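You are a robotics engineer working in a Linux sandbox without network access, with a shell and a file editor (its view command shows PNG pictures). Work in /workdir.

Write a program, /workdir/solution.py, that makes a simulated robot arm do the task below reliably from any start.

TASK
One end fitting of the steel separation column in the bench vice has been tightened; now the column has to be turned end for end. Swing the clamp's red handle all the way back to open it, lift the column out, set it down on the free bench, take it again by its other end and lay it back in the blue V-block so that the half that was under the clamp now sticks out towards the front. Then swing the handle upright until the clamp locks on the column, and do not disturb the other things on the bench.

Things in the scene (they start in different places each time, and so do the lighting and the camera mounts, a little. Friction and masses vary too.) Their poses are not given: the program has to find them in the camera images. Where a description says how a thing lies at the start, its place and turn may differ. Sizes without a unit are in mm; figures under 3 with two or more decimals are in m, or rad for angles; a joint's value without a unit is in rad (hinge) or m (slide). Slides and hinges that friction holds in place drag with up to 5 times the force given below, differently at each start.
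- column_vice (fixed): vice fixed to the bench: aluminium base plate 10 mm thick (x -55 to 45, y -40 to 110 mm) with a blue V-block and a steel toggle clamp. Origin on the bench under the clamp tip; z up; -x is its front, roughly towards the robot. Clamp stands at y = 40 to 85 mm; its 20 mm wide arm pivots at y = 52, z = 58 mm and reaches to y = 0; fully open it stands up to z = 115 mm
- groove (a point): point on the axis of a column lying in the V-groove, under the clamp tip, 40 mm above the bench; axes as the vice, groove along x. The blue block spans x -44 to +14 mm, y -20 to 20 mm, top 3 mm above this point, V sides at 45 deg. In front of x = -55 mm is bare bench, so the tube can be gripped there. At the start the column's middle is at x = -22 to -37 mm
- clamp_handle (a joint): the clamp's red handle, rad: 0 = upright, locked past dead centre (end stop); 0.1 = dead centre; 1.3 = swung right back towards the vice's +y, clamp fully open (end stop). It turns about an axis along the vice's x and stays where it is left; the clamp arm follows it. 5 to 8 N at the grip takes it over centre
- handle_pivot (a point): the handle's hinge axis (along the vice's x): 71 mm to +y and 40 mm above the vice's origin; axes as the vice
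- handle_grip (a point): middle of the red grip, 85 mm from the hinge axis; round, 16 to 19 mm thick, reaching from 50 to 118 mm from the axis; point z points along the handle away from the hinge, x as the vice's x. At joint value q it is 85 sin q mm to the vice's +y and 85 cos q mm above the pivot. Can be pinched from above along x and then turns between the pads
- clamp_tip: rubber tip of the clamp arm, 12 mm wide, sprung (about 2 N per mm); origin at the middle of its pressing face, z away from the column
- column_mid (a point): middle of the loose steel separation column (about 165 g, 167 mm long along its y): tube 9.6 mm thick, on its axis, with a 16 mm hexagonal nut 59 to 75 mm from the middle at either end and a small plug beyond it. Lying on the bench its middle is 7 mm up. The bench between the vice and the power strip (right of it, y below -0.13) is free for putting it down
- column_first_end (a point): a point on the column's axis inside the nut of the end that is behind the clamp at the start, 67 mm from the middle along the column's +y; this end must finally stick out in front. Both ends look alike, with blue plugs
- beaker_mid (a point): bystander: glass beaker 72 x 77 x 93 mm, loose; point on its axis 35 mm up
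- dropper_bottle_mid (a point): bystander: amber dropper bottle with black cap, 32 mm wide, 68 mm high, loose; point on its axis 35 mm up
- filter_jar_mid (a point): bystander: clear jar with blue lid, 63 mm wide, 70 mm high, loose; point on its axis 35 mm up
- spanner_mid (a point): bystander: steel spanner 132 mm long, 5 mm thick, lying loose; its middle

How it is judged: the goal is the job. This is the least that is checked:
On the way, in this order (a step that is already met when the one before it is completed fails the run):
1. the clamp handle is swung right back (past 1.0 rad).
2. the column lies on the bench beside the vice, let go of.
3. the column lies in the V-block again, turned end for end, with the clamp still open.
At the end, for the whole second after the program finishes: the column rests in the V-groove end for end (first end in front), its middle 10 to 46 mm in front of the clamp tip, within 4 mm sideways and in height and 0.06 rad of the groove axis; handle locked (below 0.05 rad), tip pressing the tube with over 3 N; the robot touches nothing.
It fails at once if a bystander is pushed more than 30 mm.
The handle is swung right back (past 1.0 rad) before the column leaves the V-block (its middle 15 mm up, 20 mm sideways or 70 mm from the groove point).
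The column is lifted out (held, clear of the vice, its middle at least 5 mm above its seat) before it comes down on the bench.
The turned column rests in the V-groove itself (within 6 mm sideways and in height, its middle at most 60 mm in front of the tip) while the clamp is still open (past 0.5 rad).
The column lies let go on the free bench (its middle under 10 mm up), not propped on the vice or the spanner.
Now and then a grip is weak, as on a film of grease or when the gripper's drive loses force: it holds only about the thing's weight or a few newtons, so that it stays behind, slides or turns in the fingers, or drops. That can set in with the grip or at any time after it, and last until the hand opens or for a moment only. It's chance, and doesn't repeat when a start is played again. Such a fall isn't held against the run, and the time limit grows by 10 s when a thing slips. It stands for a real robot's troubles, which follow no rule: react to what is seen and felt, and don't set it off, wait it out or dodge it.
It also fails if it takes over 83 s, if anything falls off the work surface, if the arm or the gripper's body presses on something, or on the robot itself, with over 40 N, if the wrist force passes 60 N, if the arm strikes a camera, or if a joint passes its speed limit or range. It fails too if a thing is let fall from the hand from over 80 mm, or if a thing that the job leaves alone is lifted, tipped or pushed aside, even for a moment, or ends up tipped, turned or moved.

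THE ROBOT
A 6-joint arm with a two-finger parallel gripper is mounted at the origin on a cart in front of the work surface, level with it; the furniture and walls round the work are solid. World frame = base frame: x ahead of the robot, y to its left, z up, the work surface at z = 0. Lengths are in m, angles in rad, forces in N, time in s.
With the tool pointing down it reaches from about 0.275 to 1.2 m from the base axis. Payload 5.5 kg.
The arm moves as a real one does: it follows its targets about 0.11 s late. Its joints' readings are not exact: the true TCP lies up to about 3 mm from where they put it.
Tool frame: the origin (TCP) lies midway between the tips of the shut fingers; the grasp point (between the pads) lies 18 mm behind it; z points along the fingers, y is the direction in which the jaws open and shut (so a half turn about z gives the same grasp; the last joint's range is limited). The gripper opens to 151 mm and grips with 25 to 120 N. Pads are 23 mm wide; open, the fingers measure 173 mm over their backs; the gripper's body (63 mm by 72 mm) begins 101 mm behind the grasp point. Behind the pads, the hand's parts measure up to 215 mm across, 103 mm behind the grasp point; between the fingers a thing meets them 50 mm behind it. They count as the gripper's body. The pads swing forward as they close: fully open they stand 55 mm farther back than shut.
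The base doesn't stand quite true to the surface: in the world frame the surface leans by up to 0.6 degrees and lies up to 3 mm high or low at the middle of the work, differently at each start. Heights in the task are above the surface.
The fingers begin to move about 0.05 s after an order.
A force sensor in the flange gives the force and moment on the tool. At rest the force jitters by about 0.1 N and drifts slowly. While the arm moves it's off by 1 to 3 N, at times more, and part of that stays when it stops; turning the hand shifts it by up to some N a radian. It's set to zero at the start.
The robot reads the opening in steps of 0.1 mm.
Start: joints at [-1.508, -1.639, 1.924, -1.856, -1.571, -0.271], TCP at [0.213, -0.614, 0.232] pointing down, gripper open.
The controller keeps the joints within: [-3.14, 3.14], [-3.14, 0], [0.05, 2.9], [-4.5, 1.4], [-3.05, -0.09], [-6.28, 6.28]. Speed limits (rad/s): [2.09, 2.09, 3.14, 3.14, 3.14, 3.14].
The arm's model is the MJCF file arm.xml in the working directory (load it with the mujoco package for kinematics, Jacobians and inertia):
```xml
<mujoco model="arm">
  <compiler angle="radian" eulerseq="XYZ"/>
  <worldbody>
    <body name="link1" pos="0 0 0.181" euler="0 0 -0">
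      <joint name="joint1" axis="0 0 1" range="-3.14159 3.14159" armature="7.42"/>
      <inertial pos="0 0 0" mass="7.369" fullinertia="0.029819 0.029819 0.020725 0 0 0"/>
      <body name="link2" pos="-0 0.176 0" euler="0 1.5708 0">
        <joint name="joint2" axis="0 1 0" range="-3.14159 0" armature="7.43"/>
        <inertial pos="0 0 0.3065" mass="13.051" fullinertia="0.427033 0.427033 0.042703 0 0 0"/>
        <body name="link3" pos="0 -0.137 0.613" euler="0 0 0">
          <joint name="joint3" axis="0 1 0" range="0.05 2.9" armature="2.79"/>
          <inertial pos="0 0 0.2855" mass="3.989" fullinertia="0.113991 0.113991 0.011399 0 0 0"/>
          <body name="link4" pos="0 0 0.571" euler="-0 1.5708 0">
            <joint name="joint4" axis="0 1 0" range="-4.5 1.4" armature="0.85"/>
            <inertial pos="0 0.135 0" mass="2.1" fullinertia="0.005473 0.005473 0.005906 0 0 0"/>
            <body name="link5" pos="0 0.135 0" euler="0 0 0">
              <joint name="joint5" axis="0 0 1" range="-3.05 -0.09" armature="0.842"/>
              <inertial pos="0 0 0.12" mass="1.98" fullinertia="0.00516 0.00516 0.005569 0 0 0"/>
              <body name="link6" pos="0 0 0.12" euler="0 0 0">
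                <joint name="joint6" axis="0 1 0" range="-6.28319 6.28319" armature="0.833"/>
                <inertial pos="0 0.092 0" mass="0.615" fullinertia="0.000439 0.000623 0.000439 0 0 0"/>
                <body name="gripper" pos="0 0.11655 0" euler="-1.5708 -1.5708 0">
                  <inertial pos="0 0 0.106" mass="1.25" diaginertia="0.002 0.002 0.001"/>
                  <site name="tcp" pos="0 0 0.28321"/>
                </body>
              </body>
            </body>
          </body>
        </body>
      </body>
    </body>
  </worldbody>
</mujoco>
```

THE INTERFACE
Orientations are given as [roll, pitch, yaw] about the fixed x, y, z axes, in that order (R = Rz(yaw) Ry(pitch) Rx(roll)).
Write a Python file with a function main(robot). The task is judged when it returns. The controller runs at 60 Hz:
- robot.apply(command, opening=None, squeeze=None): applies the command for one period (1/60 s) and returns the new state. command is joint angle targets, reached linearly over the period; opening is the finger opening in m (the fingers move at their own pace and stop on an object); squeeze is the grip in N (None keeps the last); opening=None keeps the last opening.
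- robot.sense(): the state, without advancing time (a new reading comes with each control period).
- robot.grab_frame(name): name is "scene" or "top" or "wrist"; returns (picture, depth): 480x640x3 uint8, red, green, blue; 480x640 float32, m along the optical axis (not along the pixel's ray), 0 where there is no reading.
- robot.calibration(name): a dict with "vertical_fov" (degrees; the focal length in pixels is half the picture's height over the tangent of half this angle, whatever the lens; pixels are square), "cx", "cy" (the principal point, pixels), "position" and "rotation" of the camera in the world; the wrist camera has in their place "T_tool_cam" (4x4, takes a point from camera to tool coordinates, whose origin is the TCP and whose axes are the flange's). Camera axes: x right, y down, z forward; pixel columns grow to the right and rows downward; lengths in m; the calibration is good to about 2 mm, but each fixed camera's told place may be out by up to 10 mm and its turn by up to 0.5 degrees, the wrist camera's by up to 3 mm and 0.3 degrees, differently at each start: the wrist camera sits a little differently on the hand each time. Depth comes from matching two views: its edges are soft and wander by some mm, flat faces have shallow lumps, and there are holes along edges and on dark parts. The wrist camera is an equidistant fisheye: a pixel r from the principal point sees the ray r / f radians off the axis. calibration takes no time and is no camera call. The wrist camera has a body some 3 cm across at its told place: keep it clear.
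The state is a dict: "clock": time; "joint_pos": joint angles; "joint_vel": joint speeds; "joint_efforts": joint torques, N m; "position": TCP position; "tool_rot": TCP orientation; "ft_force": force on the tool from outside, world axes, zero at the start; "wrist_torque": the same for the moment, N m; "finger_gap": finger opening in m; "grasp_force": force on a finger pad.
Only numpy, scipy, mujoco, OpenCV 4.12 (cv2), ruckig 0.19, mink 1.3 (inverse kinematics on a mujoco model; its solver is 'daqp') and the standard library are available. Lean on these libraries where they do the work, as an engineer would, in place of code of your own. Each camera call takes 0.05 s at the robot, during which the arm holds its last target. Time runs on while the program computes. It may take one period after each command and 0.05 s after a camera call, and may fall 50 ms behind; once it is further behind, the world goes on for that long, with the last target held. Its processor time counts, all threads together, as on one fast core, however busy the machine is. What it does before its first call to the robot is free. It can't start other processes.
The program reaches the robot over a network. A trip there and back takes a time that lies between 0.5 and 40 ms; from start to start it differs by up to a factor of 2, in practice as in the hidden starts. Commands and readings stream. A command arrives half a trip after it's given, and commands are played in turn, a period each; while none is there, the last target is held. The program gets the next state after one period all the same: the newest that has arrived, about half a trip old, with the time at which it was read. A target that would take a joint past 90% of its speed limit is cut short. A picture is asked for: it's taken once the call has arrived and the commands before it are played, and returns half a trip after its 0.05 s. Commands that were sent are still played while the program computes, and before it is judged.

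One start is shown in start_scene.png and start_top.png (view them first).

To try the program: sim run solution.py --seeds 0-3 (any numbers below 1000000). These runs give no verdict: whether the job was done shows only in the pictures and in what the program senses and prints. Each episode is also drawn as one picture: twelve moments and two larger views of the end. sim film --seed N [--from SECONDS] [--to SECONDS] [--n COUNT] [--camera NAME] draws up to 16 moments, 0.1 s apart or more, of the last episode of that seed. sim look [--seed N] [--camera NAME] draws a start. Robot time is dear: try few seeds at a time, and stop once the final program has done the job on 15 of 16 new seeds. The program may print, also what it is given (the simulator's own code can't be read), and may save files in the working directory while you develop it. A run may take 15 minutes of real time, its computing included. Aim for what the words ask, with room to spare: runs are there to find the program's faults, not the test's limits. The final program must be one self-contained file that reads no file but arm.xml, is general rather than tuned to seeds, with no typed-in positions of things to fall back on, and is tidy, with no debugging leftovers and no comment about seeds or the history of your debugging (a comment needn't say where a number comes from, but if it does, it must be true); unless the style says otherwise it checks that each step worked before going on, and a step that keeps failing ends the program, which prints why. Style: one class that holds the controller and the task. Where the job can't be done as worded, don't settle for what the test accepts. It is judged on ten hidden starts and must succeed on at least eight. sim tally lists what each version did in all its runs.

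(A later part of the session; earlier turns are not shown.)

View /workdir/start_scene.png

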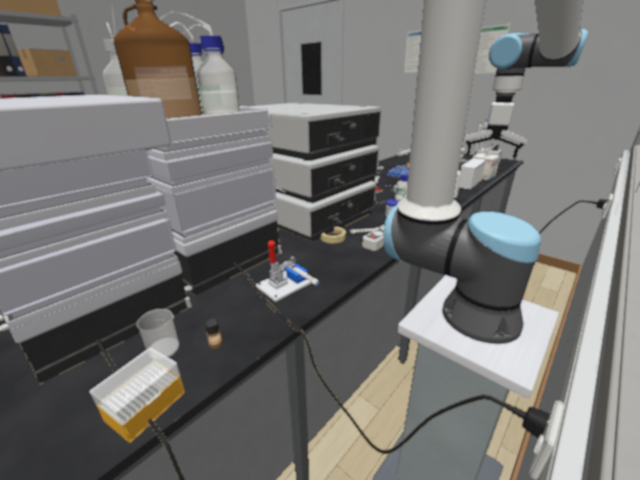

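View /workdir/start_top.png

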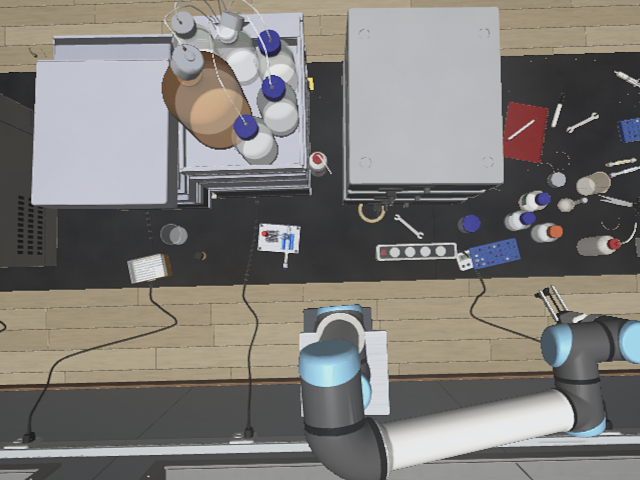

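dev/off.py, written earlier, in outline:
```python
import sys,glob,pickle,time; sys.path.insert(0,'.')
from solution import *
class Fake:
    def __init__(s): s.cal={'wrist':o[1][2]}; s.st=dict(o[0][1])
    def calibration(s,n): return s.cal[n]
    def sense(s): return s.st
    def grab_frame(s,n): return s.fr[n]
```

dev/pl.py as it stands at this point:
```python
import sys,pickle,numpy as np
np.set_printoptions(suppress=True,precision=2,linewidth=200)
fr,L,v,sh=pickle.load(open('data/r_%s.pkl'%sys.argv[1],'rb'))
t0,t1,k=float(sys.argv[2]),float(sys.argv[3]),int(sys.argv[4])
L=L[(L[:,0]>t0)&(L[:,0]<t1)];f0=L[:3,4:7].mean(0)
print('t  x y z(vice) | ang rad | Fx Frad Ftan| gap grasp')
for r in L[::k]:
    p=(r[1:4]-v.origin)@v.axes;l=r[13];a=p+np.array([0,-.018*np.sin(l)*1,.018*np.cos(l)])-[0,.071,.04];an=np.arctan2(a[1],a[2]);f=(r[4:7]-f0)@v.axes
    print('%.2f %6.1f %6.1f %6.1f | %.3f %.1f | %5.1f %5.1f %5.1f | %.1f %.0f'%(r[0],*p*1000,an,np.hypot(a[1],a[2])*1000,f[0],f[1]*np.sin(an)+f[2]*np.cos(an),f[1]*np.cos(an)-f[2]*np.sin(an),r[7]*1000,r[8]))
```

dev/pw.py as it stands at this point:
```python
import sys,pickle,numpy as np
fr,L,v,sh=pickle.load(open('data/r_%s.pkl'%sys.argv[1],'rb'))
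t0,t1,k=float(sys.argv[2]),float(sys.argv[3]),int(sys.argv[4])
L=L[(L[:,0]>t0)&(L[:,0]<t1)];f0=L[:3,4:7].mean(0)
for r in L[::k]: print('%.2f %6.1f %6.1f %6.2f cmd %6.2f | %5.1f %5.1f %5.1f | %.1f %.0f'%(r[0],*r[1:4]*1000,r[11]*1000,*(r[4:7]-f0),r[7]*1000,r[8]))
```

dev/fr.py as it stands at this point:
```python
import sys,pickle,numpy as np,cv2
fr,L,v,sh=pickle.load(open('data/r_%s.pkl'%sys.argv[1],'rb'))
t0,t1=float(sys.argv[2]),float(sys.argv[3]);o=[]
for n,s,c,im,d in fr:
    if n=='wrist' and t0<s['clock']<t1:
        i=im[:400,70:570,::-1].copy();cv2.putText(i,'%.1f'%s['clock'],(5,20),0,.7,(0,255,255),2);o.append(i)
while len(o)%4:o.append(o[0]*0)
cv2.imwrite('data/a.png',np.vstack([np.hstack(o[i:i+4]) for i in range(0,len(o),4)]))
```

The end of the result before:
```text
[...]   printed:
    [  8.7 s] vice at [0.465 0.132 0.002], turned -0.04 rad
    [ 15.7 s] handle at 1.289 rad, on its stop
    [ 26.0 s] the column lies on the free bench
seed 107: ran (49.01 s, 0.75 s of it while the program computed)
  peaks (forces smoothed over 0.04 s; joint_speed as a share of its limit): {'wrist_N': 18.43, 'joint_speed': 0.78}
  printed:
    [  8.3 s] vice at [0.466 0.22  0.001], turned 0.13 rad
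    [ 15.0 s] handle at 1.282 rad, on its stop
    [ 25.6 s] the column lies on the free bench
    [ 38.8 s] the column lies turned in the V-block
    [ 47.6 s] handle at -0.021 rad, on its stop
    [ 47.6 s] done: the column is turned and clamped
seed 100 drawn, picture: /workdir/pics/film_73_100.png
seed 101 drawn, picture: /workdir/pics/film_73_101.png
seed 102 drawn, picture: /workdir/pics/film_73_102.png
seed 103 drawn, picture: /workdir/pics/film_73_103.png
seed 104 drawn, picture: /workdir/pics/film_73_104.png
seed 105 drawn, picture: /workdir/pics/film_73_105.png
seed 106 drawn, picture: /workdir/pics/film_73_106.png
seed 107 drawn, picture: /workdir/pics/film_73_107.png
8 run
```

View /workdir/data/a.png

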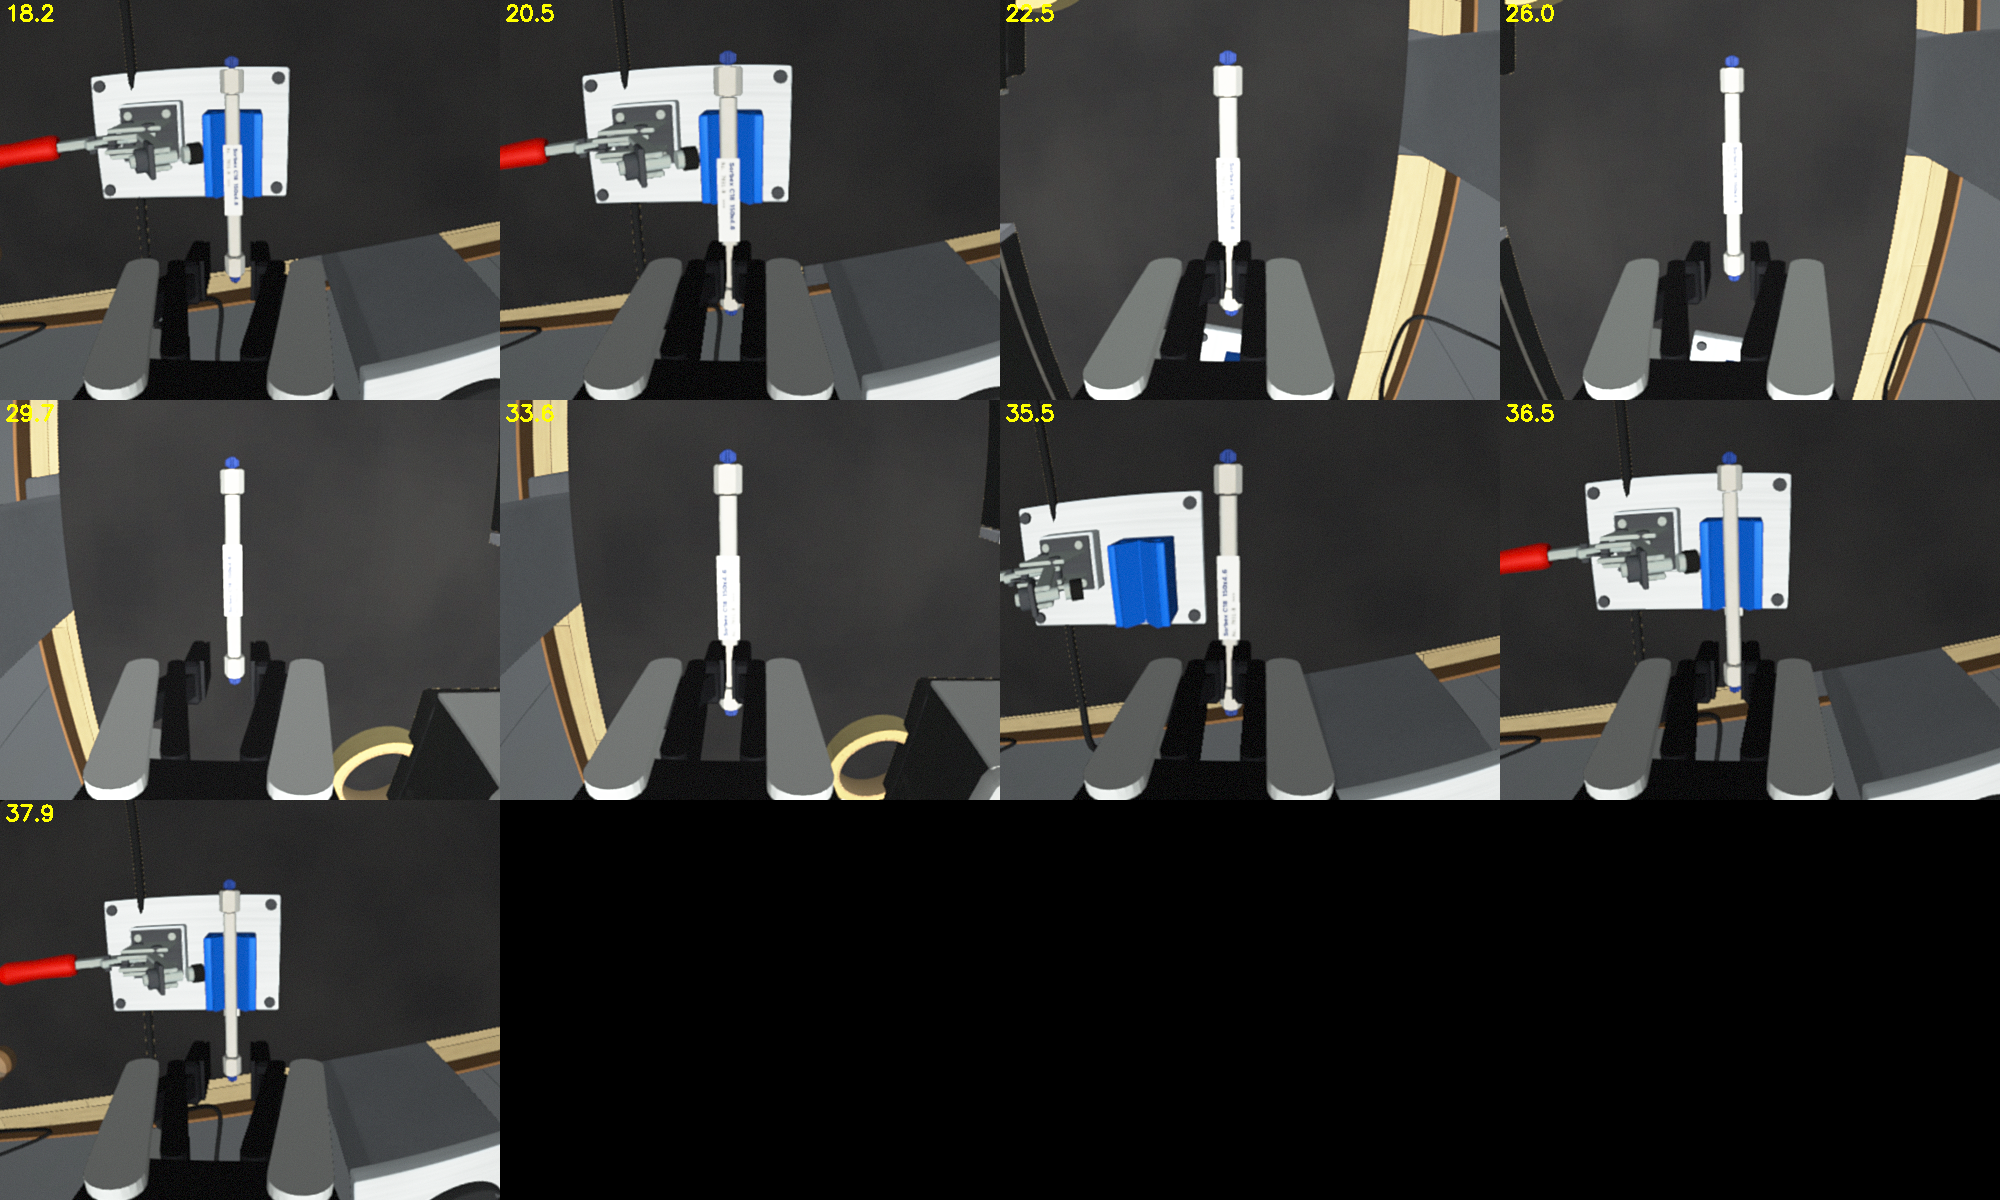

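```bash
cd /workdir; python dev/wrap.py dev/t.py; sim run dev/t.py --seeds 103 | grep -e key -e swing -e handle -e lean; cat > dev/aud.py <<'E'
import sys; sys.path.insert(0,'dev')
from off import *
import os
for f in sorted(glob.glob('data/r_*.pkl'),key=os.path.getmtime)[-int(sys.argv[1]):]:
    fr,L,vice,sh=pickle.load(open(f,'rb'))
    r=Fake(); r.cal.update({x[0]:x[2] for x in fr}); r.fr={x[0]:x[3:] for x in fr[:2]}; c=ColumnTurner(r); c.survey()
    M=L[::4]; M=M[M[:,0]>1.5]; C=np.array([c.hand_clearances(p) for p in M[:,9:14]])
    s=''
    for name,sl in (('fing',slice(0,4)),('body',slice(4,8)),('wrist',slice(8,9)),('cam',slice(9,10))):
        m=C[:,sl].min(1); s+=' %s %.3f@%.1f'%(name,m.min(),M[m.argmin(),0])
    print(f[7:13],vice.origin[:2].round(2),s,'q1max %.2f'%L[:,14].max())
E
python dev/aud.py 20
```

```text
    [  6.4 s]   lean -0.40 wall [0.0149 0.014 ] hand inf
    [  8.7 s]   lean -0.40 wall [0.0191 0.0137] hand inf
    [  8.7 s]   lean -0.05 wall [0.0298 0.0304] hand inf
    [  9.3 s]   handle [0.0041 0.0004]
    [ 10.0 s]   swing start
    [ 14.5 s]   swing end
    [ 15.6 s]   handle [ 1.29   -0.0022]
    [ 15.6 s] handle at 1.290 rad, on its stop
    [ 15.6 s]   lean 0.20 wall [0.0373 0.1113] hand inf
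    [ 26.5 s]   lean 0.18 wall [0.0312 0.1279] hand 0.060
    [ 34.7 s]   lean 0.18 wall [0.0312 0.1279] hand 0.060
    [ 40.2 s]   lean 0.18 wall [0.0312 0.1279] hand 0.061
    [ 51.2 s]   lean -0.40 wall [0.0189 0.0141] hand inf
    [ 51.2 s]   lean -0.05 wall [0.0296 0.0311] hand inf
    [ 53.7 s]   handle [ 1.2741 -0.0013]
    [ 54.5 s]   swing start
    [ 59.2 s]   swing end
    [ 60.4 s]   handle [ 0.018  -0.0005]
    [ 60.4 s] handle at 0.018 rad, not on its stop
    key 394913 min elbow -0.18 at 16.6667 peak F at 56.9
421363 [0.51 0.2 ]  fing 0.044@52.8 body 0.044@53.8 wrist 0.033@53.7 cam 0.058@26.7 q1max 0.29
407899 [0.52 0.33]  fing 0.016@12.7 body 0.032@12.5 wrist 0.026@40.5 cam 0.048@27.3 q1max 0.35
429575 [0.44 0.24]  fing 0.063@14.0 body inf@1.5 wrist 0.043@26.9 cam 0.034@26.9 q1max 0.54
428281 [0.47 0.28]  fing 0.075@6.0 body 0.054@45.6 wrist 0.041@11.7 cam 0.039@32.2 q1max 0.39
399233 [0.49 0.28]  fing 0.036@13.5 body inf@1.5 wrist inf@1.5 cam 0.058@26.4 q1max 0.39
411346 [0.48 0.2 ]  fing 0.068@42.8 body 0.065@56.3 wrist 0.047@56.7 cam 0.048@30.4 q1max 0.36
386126 [0.44 0.24]  fing 0.091@28.4 body inf@1.5 wrist inf@1.5 cam 0.069@27.9 q1max 0.50
393566 [0.46 0.33]  fing 0.038@13.8 body 0.055@55.0 wrist 0.038@12.0 cam 0.088@41.3 q1max 0.42
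403902 [0.55 0.13]  fing 0.057@8.1 body 0.057@8.1 wrist inf@1.5 cam 0.039@26.9 q1max 0.24
418946 [0.48 0.21]  fing 0.081@6.6 body 0.047@14.8 wrist 0.030@14.6 cam 0.040@26.2 q1max 0.37
386582 [0.46 0.25]  fing 0.095@2.0 body 0.047@16.1 wrist 0.033@15.0 cam 0.041@27.5 q1max 0.41
428913 [0.5  0.27]  fing 0.061@13.5 body 0.050@38.7 wrist 0.033@12.9 cam 0.079@25.0 q1max 0.35
386911 [0.51 0.17]  fing 0.039@14.2 body 0.044@12.8 wrist 0.032@12.2 cam 0.041@32.2 q1max 0.22
409305 [0.46 0.2 ]  fing 0.081@12.1 body 0.044@36.2 wrist 0.019@36.2 cam 0.016@36.2 q1max 0.37
394913 [0.44 0.17]  fing 0.058@28.9 body 0.014@28.1 wrist -0.013@28.1 cam -0.017@28.1 q1max 0.48
```

```bash
cd /workdir; python dev/pl.py 394913 54.7 59.3 10;python dev/pl.py 394913 10.2 14.5 14; python dev/pw.py 394913 26.5 30 12; python dev/pw.py 394913 32 35 10; python dev/fr.py 394913 25 47
```

View /workdir/data/a.png

```text
t  x y z(vice) | ang rad | Fx Frad Ftan| gap grasp
54.72   -1.4  169.6   52.4 | 1.275 104.1 |  -0.2   0.2  -0.1 | 38.6 0
54.88   -1.4  169.6   52.4 | 1.275 104.1 |  -2.1   0.0  -1.7 | 18.4 1
55.05   -1.5  169.6   52.6 | 1.273 104.2 |  -6.3   2.2  -9.6 | 15.9 29
55.22   -1.6  169.6   52.6 | 1.273 104.2 |  -4.5   2.0  -7.7 | 15.9 29
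55.38   -1.7  169.7   52.6 | 1.273 104.3 |  -3.5   1.8  -5.5 | 15.9 29
55.55   -1.9  169.1   54.2 | 1.258 104.4 |   2.5   2.1   7.1 | 15.7 30
55.72   -1.9  166.9   60.0 | 1.200 104.6 |   2.6   4.1   8.1 | 15.7 30
55.88   -1.8  162.2   69.6 | 1.101 104.9 |   1.7   5.9   7.4 | 15.7 30
56.05   -1.7  155.0   81.4 | 0.973 105.1 |   0.6   8.8   8.3 | 15.7 30
56.22   -1.6  146.1   92.6 | 0.842 105.5 |  -0.5  11.9   8.4 | 15.7 31
56.38   -1.4  135.9  102.7 | 0.711 105.8 |  -2.1  15.1   8.2 | 15.7 32
56.55   -1.2  124.4  111.6 | 0.579 106.2 |  -3.4  19.4   8.1 | 15.7 32
56.72   -1.1  111.8  119.0 | 0.448 106.7 |  -5.4  20.9   8.8 | 15.7 33
56.88   -1.0   98.6  124.9 | 0.318 107.2 |  -6.3  23.1   8.5 | 15.7 34
57.05   -0.9   87.0  128.5 | 0.210 107.7 |  -2.5  19.2   9.6 | 15.7 34
57.22   -0.9   78.1  130.6 | 0.128 108.2 |  -1.9  17.1  10.3 | 15.7 34
57.38   -0.9   72.1  131.6 | 0.074 108.6 |  -0.1  15.1   9.0 | 15.7 34
57.55   -0.9   69.3  132.1 | 0.048 108.9 |   2.8   9.7   8.2 | 15.7 34
57.72   -0.9   67.9  132.4 | 0.035 109.0 |   3.6   7.3   6.9 | 15.7 33
57.88   -0.9   66.6  132.5 | 0.024 109.1 |   4.3   6.8   7.3 | 15.7 33
58.05   -0.9   65.3  132.7 | 0.012 109.2 |   4.1   6.8   7.2 | 15.7 33
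58.22   -0.9   64.0  132.8 | 0.001 109.3 |   3.7   7.1   6.6 | 15.7 33
58.38   -0.8   62.7  132.9 | -0.011 109.4 |   3.7   6.3   6.1 | 15.7 33
58.55   -0.8   61.3  133.0 | -0.022 109.5 |   3.3   6.8   5.7 | 15.7 33
58.72   -0.8   60.0  133.1 | -0.033 109.7 |   2.9   6.4   5.8 | 15.7 33
58.88   -0.8   58.8  133.2 | -0.045 109.8 |   3.0   6.0   5.0 | 15.7 33
59.05   -0.8   57.5  133.3 | -0.056 109.9 |   3.4   6.1   4.7 | 15.7 33
59.22   -0.8   56.2  133.3 | -0.067 110.0 |   2.8   6.7   6.6 | 15.7 33
t  x y z(vice) | ang rad | Fx Frad Ftan| gap grasp
10.21   -0.2   66.0  128.8 | 0.019 105.4 |  -0.2  -0.1   0.3 | 40.0 0
10.44   -0.1   66.0  128.8 | 0.019 105.4 |  -4.3   2.6   0.7 | 18.9 2
10.68   -0.5   66.1  129.0 | 0.020 105.6 |  -8.6  10.1   2.6 | 16.0 29
10.91   -0.6   66.2  129.0 | 0.020 105.6 |  -5.8   7.6   2.4 | 16.0 29
11.14   -0.8   68.1  129.0 | 0.036 105.7 |  -1.7   2.0  -9.1 | 15.9 30
11.38   -0.8   78.9  128.1 | 0.133 106.0 |  -5.1   5.6  -6.7 | 15.9 30
11.61   -0.8   97.5  124.4 | 0.303 106.4 |  -8.0   8.9  -5.5 | 15.9 31
11.84   -1.0  116.5  117.1 | 0.485 106.9 |  -9.8  10.1  -7.5 | 15.9 32
12.07   -1.1  134.1  106.7 | 0.668 107.5 |  -9.0  10.8  -7.3 | 15.9 32
12.31   -1.3  149.6   93.5 | 0.850 108.1 | -10.2  12.3  -6.6 | 15.9 33
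12.54   -1.4  162.1   78.5 | 1.025 108.7 |  -8.6  12.9  -6.9 | 15.9 33
12.78   -1.5  169.6   66.2 | 1.155 109.2 |  -7.5  11.7  -5.7 | 15.9 33
13.01   -1.7  173.3   58.7 | 1.230 109.7 |  -5.5  10.4  -5.7 | 15.9 33
13.24   -1.7  174.6   56.0 | 1.257 109.9 |  -4.5   7.7  -5.7 | 15.9 33
13.47   -1.8  175.3   54.4 | 1.272 110.0 |  -3.7   5.8  -6.5 | 15.9 33
13.71   -1.8  175.9   52.8 | 1.287 110.1 |  -3.2   4.4  -6.5 | 15.9 33
13.94   -1.8  176.5   51.2 | 1.302 110.2 |  -3.3   4.6  -5.5 | 15.9 33
14.18   -1.8  177.1   49.6 | 1.318 110.3 |  -3.3   4.3  -5.3 | 15.9 33
14.41   -1.9  177.7   48.0 | 1.333 110.3 |  -3.2   4.7  -7.4 | 15.9 33
26.64  496.5   55.4  47.78 cmd  47.81 |   0.1   0.1   0.1 | 25.0 0
26.84  496.2   55.6  52.64 cmd  62.46 |  -0.2   0.1  -1.2 | 25.0 0
27.04  496.8   55.3  66.17 cmd  66.77 |   0.1   1.0   0.2 | 25.0 0
27.24  496.5   54.6  66.78 cmd  66.77 |  -0.5   0.1  -0.2 | 25.0 0
27.44  496.5   52.1  66.73 cmd  66.77 |  -0.4   1.1   0.3 | 25.0 0
27.64  496.5   47.3  66.75 cmd  66.77 |  -0.9   1.5  -0.4 | 25.0 0
27.84  496.5   40.2  66.75 cmd  66.77 |  -0.1   2.3  -0.1 | 25.0 0
28.04  496.5   31.2  66.75 cmd  66.77 |  -0.3   1.7  -0.2 | 25.0 0
28.24  496.6   20.9  66.78 cmd  66.77 |   0.4   3.0   1.2 | 25.0 0
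28.44  496.6   10.2  66.72 cmd  66.77 |  -0.9   3.5  -0.6 | 25.0 0
28.64  496.5   -0.2  66.65 cmd  66.77 |  -1.6   3.9  -0.1 | 25.0 0
28.84  496.6   -9.5  66.72 cmd  66.77 |  -2.8   4.1   1.1 | 25.0 0
29.04  496.5  -17.1  66.73 cmd  66.77 |  -3.8   3.3   0.1 | 25.0 0
29.24  496.5  -22.4  66.79 cmd  66.77 |  -4.9   2.4   1.6 | 25.0 0
29.44  496.5  -25.5  66.75 cmd  66.77 |  -4.9   3.2   0.5 | 25.0 0
29.64  496.5  -26.7  66.73 cmd  64.95 |  -4.7   2.6   0.2 | 25.0 0
29.84  496.8  -26.9  55.86 cmd  46.52 |  -4.9   2.0   1.8 | 25.0 0
32.02  497.5  -29.4   0.21 cmd  -0.21 |  -0.1   0.1  -0.0 | 25.0 0
32.18  497.5  -29.5  -0.22 cmd   0.34 |  -0.6  -0.0   2.1 | 25.0 1
32.35  497.5  -29.4   0.94 cmd   1.29 |  -0.4  -0.5  -0.3 | 25.0 0
32.52  497.5  -29.4   1.29 cmd   1.29 |  -0.5  -0.5  -0.4 | 25.0 0
32.68  497.5  -29.4   1.29 cmd   1.29 |  -0.5  -0.7  -0.4 | 11.6 0
32.85  497.6  -29.4   1.40 cmd   1.31 |  -2.5   1.3   4.9 | 8.1 14
33.02  497.7  -29.5   1.64 cmd   1.51 |  -1.4   0.4   3.5 | 4.9 41
33.18  497.7  -29.5   1.69 cmd   1.52 |   0.7  -0.9   0.4 | 3.9 50
33.35  497.3  -29.4   2.47 cmd   7.22 |  -0.3  -0.3  -2.2 | 3.9 50
33.52  497.0  -29.3  13.59 cmd  27.20 |  -0.5  -1.1  -2.6 | 3.9 44
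33.68  497.9  -29.6  30.93 cmd  32.12 |  -1.0  -0.9   0.8 | 11.7 0
33.85  497.5  -29.5  32.20 cmd  32.12 |  -0.6  -0.3  -0.3 | 25.0 0
34.02  497.3  -29.4  32.32 cmd  35.84 |  -0.3  -0.4  -0.9 | 25.0 0
34.18  497.0  -29.3  43.41 cmd  59.34 |  -1.1  -0.1  -2.2 | 25.0 0
34.35  497.6  -29.5  67.68 cmd  76.53 |  -0.7   0.0   0.0 | 25.0 0
34.52  497.8  -29.5  76.97 cmd  77.12 |  -0.2  -1.0  -0.0 | 25.0 0
34.82  497.4  -29.4  77.12 cmd  77.09 |  -0.3  -0.7   0.1 | 25.0 0
34.98  497.6  -29.3  74.57 cmd  67.99 |   0.4  -0.8   0.8 | 25.0 0
```

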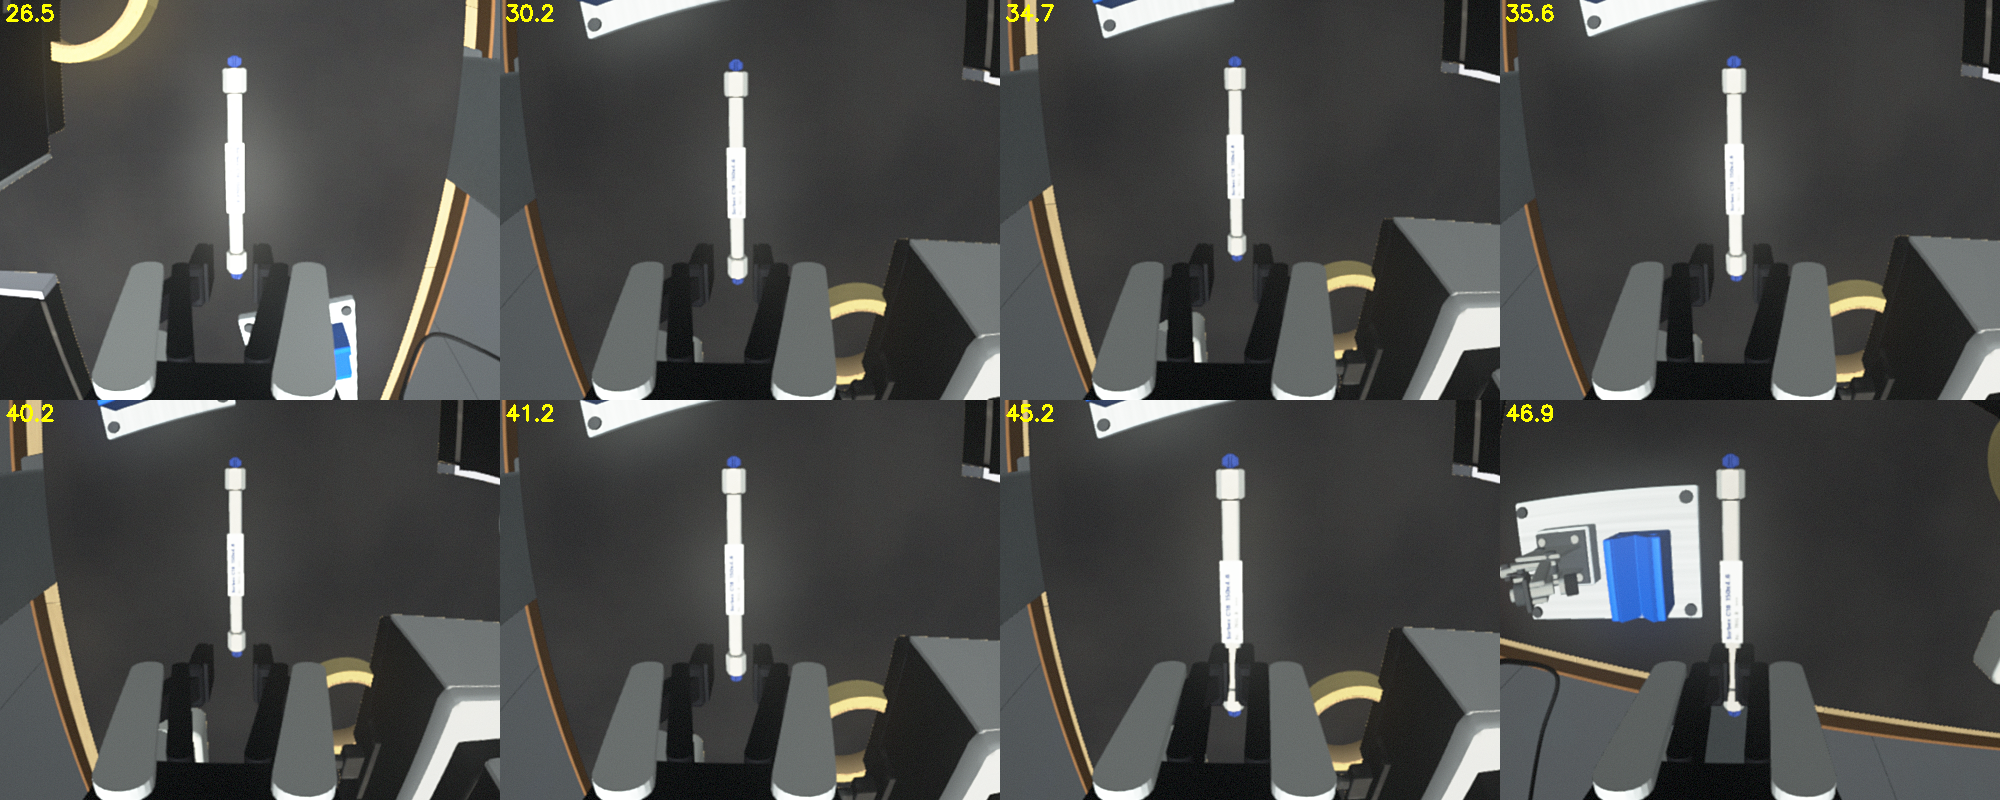

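```bash
cd /workdir; python dev/pw.py 394913 33.1 33.7 1; echo; python dev/pw.py 394913 37.3 39.3 2;echo; python dev/pw.py 394913 43.0 44.9 3
```

```bash
cd /workdir; sim film --seed 103 --from 33.1 --to 33.9 --n 9 --camera wrist
```

```text
33.12  497.7  -29.5   1.69 cmd   1.51 |   0.2  -0.2  -0.2 | 3.9 50
33.13  497.7  -29.5   1.69 cmd   1.51 |  -0.1   0.2   0.0 | 3.9 50
33.15  497.7  -29.5   1.69 cmd   1.51 |  -0.1   0.0   0.1 | 3.9 50
33.17  497.7  -29.5   1.69 cmd   1.51 |   0.0  -0.1   0.0 | 3.9 50
33.18  497.7  -29.5   1.69 cmd   1.52 |   0.3  -0.1  -0.0 | 3.9 50
33.20  497.7  -29.5   1.69 cmd   1.56 |  -0.2  -0.1   0.2 | 3.9 50
33.22  497.7  -29.5   1.69 cmd   1.67 |  -0.1  -0.1   0.3 | 3.9 50
33.23  497.7  -29.5   1.70 cmd   1.87 |  -0.2   0.0  -0.1 | 3.9 50
33.25  497.7  -29.5   1.70 cmd   2.19 |  -0.0  -0.2  -0.6 | 3.9 50
33.27  497.7  -29.5   1.72 cmd   2.63 |  -0.1  -0.1  -1.3 | 3.9 50
33.28  497.6  -29.5   1.76 cmd   3.23 |  -0.2  -0.0  -1.9 | 3.9 50
33.30  497.5  -29.5   1.81 cmd   3.98 |  -0.5   0.2  -2.6 | 3.9 50
33.32  497.4  -29.4   1.93 cmd   4.89 |  -0.7   0.5  -2.5 | 3.9 50
33.33  497.3  -29.4   2.15 cmd   5.97 |  -1.0   0.6  -2.4 | 3.9 50
33.35  497.3  -29.4   2.47 cmd   7.22 |  -0.7   0.5  -2.6 | 3.9 50
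33.37  497.2  -29.4   2.92 cmd   8.63 |  -0.5   0.4  -2.7 | 3.9 49
33.38  497.2  -29.4   3.50 cmd  10.20 |  -0.9   0.7  -3.1 | 3.9 49
33.40  497.1  -29.3   4.23 cmd  11.92 |  -1.3   0.2  -2.9 | 3.9 48
33.42  497.1  -29.3   5.11 cmd  13.79 |  -1.8   0.6  -3.3 | 3.9 48
33.43  497.0  -29.3   6.14 cmd  15.78 |  -1.4   0.4  -3.1 | 3.9 47
33.45  497.0  -29.3   7.33 cmd  17.89 |  -1.0   0.0  -2.9 | 3.9 46
33.47  497.0  -29.3   8.67 cmd  20.11 |  -0.9   1.0  -3.1 | 3.9 46
33.48  497.0  -29.3  10.17 cmd  22.41 |  -0.2   0.2  -3.6 | 3.9 45
33.50  497.0  -29.3  11.81 cmd  24.78 |  -0.4   0.3  -3.2 | 3.9 45
33.52  497.0  -29.3  13.59 cmd  27.20 |  -0.9  -0.3  -3.0 | 3.9 44
33.53  497.0  -29.3  15.51 cmd  29.65 |  -3.3   1.5   8.2 | 3.8 18
33.55  497.1  -29.4  17.62 cmd  32.12 |  -0.4   0.0  -1.6 | 1.2 0
33.57  497.2  -29.4  19.77 cmd  32.12 |  -0.7   1.1  -1.8 | 0.4 0
33.58  497.2  -29.4  21.98 cmd  32.12 |  -0.4   0.5  -1.4 | 0.1 0
33.60  497.2  -29.4  24.16 cmd  32.12 |  -1.0   0.8   0.7 | 0.0 0
33.62  497.4  -29.4  26.18 cmd  32.12 |  -1.5   0.2   1.9 | 1.6 0
33.63  497.6  -29.5  27.88 cmd  32.12 |  -1.1   0.4   1.3 | 3.8 0
33.65  497.8  -29.5  29.22 cmd  32.12 |  -0.9  -0.3   0.8 | 6.3 0
33.67  497.9  -29.5  30.21 cmd  32.12 |  -0.6  -0.1   1.0 | 9.0 0
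33.68  497.9  -29.6  30.93 cmd  32.12 |  -1.4  -0.1   0.3 | 11.7 0

37.32  496.9  -28.5   0.77 cmd   0.34 |  -0.1  -0.1  -0.1 | 25.0 0
37.35  496.9  -28.5   0.63 cmd   0.21 |   0.0   0.0  -0.0 | 25.0 0
37.38  496.9  -28.5   0.50 cmd   0.08 |  -0.2   0.0  -0.2 | 25.0 0
37.42  496.9  -28.5   0.36 cmd  -0.06 |  -0.2  -0.1  -0.0 | 25.0 0
37.45  496.9  -28.5   0.23 cmd  -0.19 |  -0.3  -0.3  -0.1 | 25.0 0
37.48  496.9  -28.5   0.10 cmd  -0.32 |  -0.2  -0.4  -0.0 | 25.0 0
37.52  496.9  -28.5  -0.03 cmd  -0.46 |  -0.2  -0.3   0.2 | 25.0 0
37.55  496.9  -28.5  -0.15 cmd  -0.42 |  -0.5  -0.1   0.7 | 25.0 1
37.58  497.0  -28.5  -0.24 cmd  -0.25 |  -0.7   0.0   1.9 | 25.0 1
37.62  497.0  -28.5  -0.27 cmd   0.08 |  -1.2   0.3   2.5 | 25.0 1
37.65  497.0  -28.5  -0.21 cmd   0.50 |  -0.7   0.1   1.5 | 25.0 1
37.68  496.9  -28.5  -0.07 cmd   0.89 |  -0.5   0.3   0.2 | 25.0 0
37.72  496.9  -28.5   0.16 cmd   1.15 |  -0.1  -0.1  -0.5 | 25.0 0
37.75  496.9  -28.5   0.47 cmd   1.24 |   0.0  -0.0  -0.1 | 25.0 0
37.78  496.9  -28.5   0.77 cmd   1.24 |  -0.1  -0.2  -0.0 | 25.0 0
37.82  496.9  -28.5   1.00 cmd   1.24 |  -0.2  -0.1  -0.2 | 25.0 0
37.85  497.0  -28.5   1.15 cmd   1.24 |  -0.1  -0.4  -0.2 | 25.0 0
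37.88  497.0  -28.5   1.21 cmd   1.24 |  -0.2  -0.2  -0.2 | 25.0 0
37.92  496.9  -28.5   1.23 cmd   1.24 |  -0.2  -0.2  -0.1 | 25.0 0
37.95  496.9  -28.5   1.24 cmd   1.24 |  -0.0  -0.0  -0.5 | 25.0 0
37.98  496.9  -28.5   1.25 cmd   1.24 |  -0.0  -0.2  -0.2 | 25.0 0
38.02  496.9  -28.5   1.25 cmd   1.24 |  -0.3  -0.4  -0.3 | 25.0 0
38.05  496.9  -28.5   1.25 cmd   1.24 |   0.0  -0.3   0.1 | 21.2 0
38.08  496.9  -28.5   1.24 cmd   1.24 |  -0.0  -0.4  -0.3 | 16.0 0
38.12  496.9  -28.5   1.24 cmd   1.24 |  -0.2  -0.2  -0.2 | 12.2 0
38.15  496.9  -28.5   1.24 cmd   1.24 |  -0.1  -0.5  -0.3 | 11.1 0
38.18  496.9  -28.5   1.24 cmd   1.24 |  -0.2  -0.1  -0.2 | 10.4 0
38.22  496.9  -28.5   1.24 cmd   1.24 |   0.3  -0.2   0.1 | 9.5 0
38.25  497.0  -28.5   1.28 cmd   1.24 |  -0.6   0.6   2.2 | 8.9 6
38.28  497.0  -28.5   1.31 cmd   1.25 |  -1.8   1.2   4.6 | 8.3 12
38.32  497.0  -28.5   1.36 cmd   1.27 |  -3.0   1.8   7.3 | 7.7 17
38.35  497.1  -28.5   1.42 cmd   1.31 |  -4.1   2.6   9.3 | 7.1 23
38.38  497.1  -28.5   1.48 cmd   1.37 |  -5.1   3.6  11.3 | 6.5 28
38.42  497.1  -28.5   1.55 cmd   1.43 |  -5.7   3.9  12.8 | 5.9 34
38.45  497.1  -28.5   1.62 cmd   1.51 |  -6.3   4.2  13.9 | 5.2 39
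38.48  497.1  -28.5   1.72 cmd   1.59 |  -8.3   5.1  15.5 | 4.0 51
38.52  497.2  -28.5   1.84 cmd   1.67 |  -3.9   3.2   9.7 | 3.9 50
38.55  497.2  -28.5   1.88 cmd   1.72 |  -1.9   2.2   7.0 | 3.9 50
38.58  497.2  -28.5   1.91 cmd   1.75 |  -0.0   1.1   2.7 | 3.9 50
38.62  497.1  -28.5   1.92 cmd   1.75 |   0.5   0.6   1.2 | 3.9 50
38.65  497.1  -28.5   1.93 cmd   1.80 |   0.4   0.1  -0.4 | 4.4 45
38.68  496.9  -28.5   1.84 cmd   2.11 |  -0.2  -0.4  -1.3 | 7.8 15
38.72  496.8  -28.5   1.81 cmd   2.88 |  -0.1  -0.5  -1.4 | 7.8 15
38.75  496.7  -28.5   1.92 cmd   4.23 |   0.2  -0.2  -1.4 | 7.8 15
38.78  496.6  -28.5   2.33 cmd   6.24 |   0.2  -0.3  -1.7 | 7.8 15
38.82  496.6  -28.4   3.15 cmd   8.91 |  -0.3   0.6  -1.9 | 7.8 15
38.85  496.5  -28.4   4.49 cmd  12.22 |  -0.5  -0.7  -2.3 | 7.8 15
38.88  496.4  -28.4   6.42 cmd  16.09 |  -0.2   0.2  -2.9 | 7.8 15
38.92  496.4  -28.4   8.97 cmd  20.43 |  -0.2  -0.5  -3.0 | 7.4 18
38.95  496.4  -28.4  12.12 cmd  25.11 |  -0.2   0.0  -2.8 | 7.3 18
38.98  496.4  -28.4  15.82 cmd  29.99 |  -0.3  -0.5  -3.2 | 7.3 19
39.02  496.4  -28.4  19.99 cmd  34.91 |   0.2   0.4  -2.0 | 7.2 18
39.05  496.6  -28.5  24.58 cmd  39.73 |   0.6  -0.3  -1.7 | 1.2 0
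39.08  496.7  -28.5  29.32 cmd  39.73 |   0.0  -1.0  -0.0 | 0.1 0
39.12  496.9  -28.5  33.71 cmd  39.73 |  -0.6   0.4   3.2 | 1.6 0
39.15  497.2  -28.6  36.83 cmd  39.73 |   0.1  -1.0   2.0 | 6.3 0
39.18  497.4  -28.7  38.57 cmd  39.73 |   0.4  -0.1   0.9 | 11.7 0
39.22  497.3  -28.6  39.38 cmd  39.73 |   0.1   0.3   0.2 | 17.0 0
39.25  497.2  -28.6  39.70 cmd  39.73 |   0.2   0.1  -0.1 | 22.3 0
39.28  497.0  -28.6  39.80 cmd  39.73 |   0.7   0.3  -0.4 | 24.8 0

43.02  496.0  -28.4   0.26 cmd  -0.16 |   0.0  -0.0  -0.0 | 25.0 0
43.07  496.0  -28.4   0.06 cmd  -0.36 |   0.1   0.2   0.0 | 25.0 0
43.12  496.0  -28.4  -0.13 cmd  -0.40 |  -0.0  -0.1   1.2 | 25.0 0
43.17  496.1  -28.4  -0.25 cmd  -0.07 |  -0.3   0.3   2.9 | 25.0 1
43.22  496.1  -28.4  -0.20 cmd   0.53 |  -0.0   0.1   2.0 | 25.0 1
43.27  496.0  -28.4   0.04 cmd   1.06 |   0.2   0.0   0.0 | 25.0 0
43.32  496.0  -28.4   0.49 cmd   1.27 |  -0.0   0.4   0.3 | 25.0 0
43.37  496.0  -28.4   0.92 cmd   1.27 |  -0.1   0.6   0.2 | 25.0 0
43.42  496.1  -28.4   1.18 cmd   1.27 |   0.3   0.8   0.1 | 25.0 0
43.47  496.0  -28.4   1.25 cmd   1.27 |  -0.0   0.5   0.1 | 25.0 0
43.52  496.0  -28.4   1.27 cmd   1.27 |  -0.0   0.8   0.1 | 25.0 0
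43.57  496.0  -28.4   1.27 cmd   1.27 |   0.2   0.5  -0.0 | 25.0 0
43.62  496.0  -28.4   1.27 cmd   1.27 |   0.0   0.7  -0.1 | 21.2 0
43.67  496.0  -28.4   1.27 cmd   1.27 |  -0.1   0.7   0.0 | 13.5 0
43.72  496.0  -28.4   1.27 cmd   1.27 |   0.3   0.5   0.2 | 11.1 0
43.77  496.0  -28.4   1.27 cmd   1.27 |  -0.1   0.6  -0.1 | 9.9 0
43.82  496.0  -28.4   1.30 cmd   1.27 |  -0.6   1.1   2.2 | 8.9 6
43.87  496.1  -28.4   1.36 cmd   1.29 |  -2.4   2.6   5.9 | 8.1 14
43.92  496.1  -28.4   1.44 cmd   1.34 |  -3.9   3.4   9.4 | 7.1 23
43.97  496.2  -28.4   1.53 cmd   1.42 |  -5.4   4.6  12.2 | 6.2 31
44.02  496.2  -28.4   1.65 cmd   1.53 |  -6.2   5.1  13.7 | 5.2 39
44.07  496.3  -28.4   1.83 cmd   1.65 |  -3.8   4.7  12.1 | 3.9 50
44.12  496.3  -28.4   1.89 cmd   1.74 |  -2.0   3.6   7.6 | 3.9 50
44.17  496.2  -28.3   1.94 cmd   1.78 |   0.0   2.7   3.7 | 3.9 50
44.22  496.2  -28.3   1.96 cmd   1.83 |   0.9   2.2   1.7 | 3.9 50
44.27  496.2  -28.3   1.98 cmd   2.46 |   1.1   1.4   0.7 | 3.9 50
44.32  496.0  -28.3   2.08 cmd   4.27 |   0.7   0.4  -1.6 | 3.9 50
44.37  495.7  -28.3   2.74 cmd   7.53 |   0.2   0.2  -2.9 | 3.9 49
44.42  495.5  -28.3   4.49 cmd  12.26 |  -0.1  -0.1  -2.3 | 3.9 49
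44.47  495.4  -28.3   7.61 cmd  18.26 |  -0.7  -0.1  -2.5 | 3.9 49
44.52  495.4  -28.3  12.12 cmd  25.16 |  -1.1   0.7  -2.5 | 3.9 49
44.57  495.5  -28.3  17.87 cmd  32.50 |  -0.8   0.8  -1.9 | 3.9 49
44.62  495.5  -28.3  24.52 cmd  39.78 |   0.1   1.1  -2.3 | 3.9 49
44.67  495.6  -28.3  31.65 cmd  46.49 |  -0.8   0.7  -2.0 | 3.9 49
44.72  495.8  -28.3  38.77 cmd  52.18 |  -1.0   0.0  -1.2 | 3.9 49
44.77  495.9  -28.4  45.39 cmd  56.53 |  -0.1  -0.2  -1.7 | 3.9 49
44.82  496.0  -28.4  51.09 cmd  59.40 |   0.6   0.1  -1.5 | 3.9 49
44.87  496.1  -28.4  55.53 cmd  60.85 |  -0.1   0.6  -0.7 | 3.9 50
```

```text
picture: /workdir/pics/part_2_103.png
```

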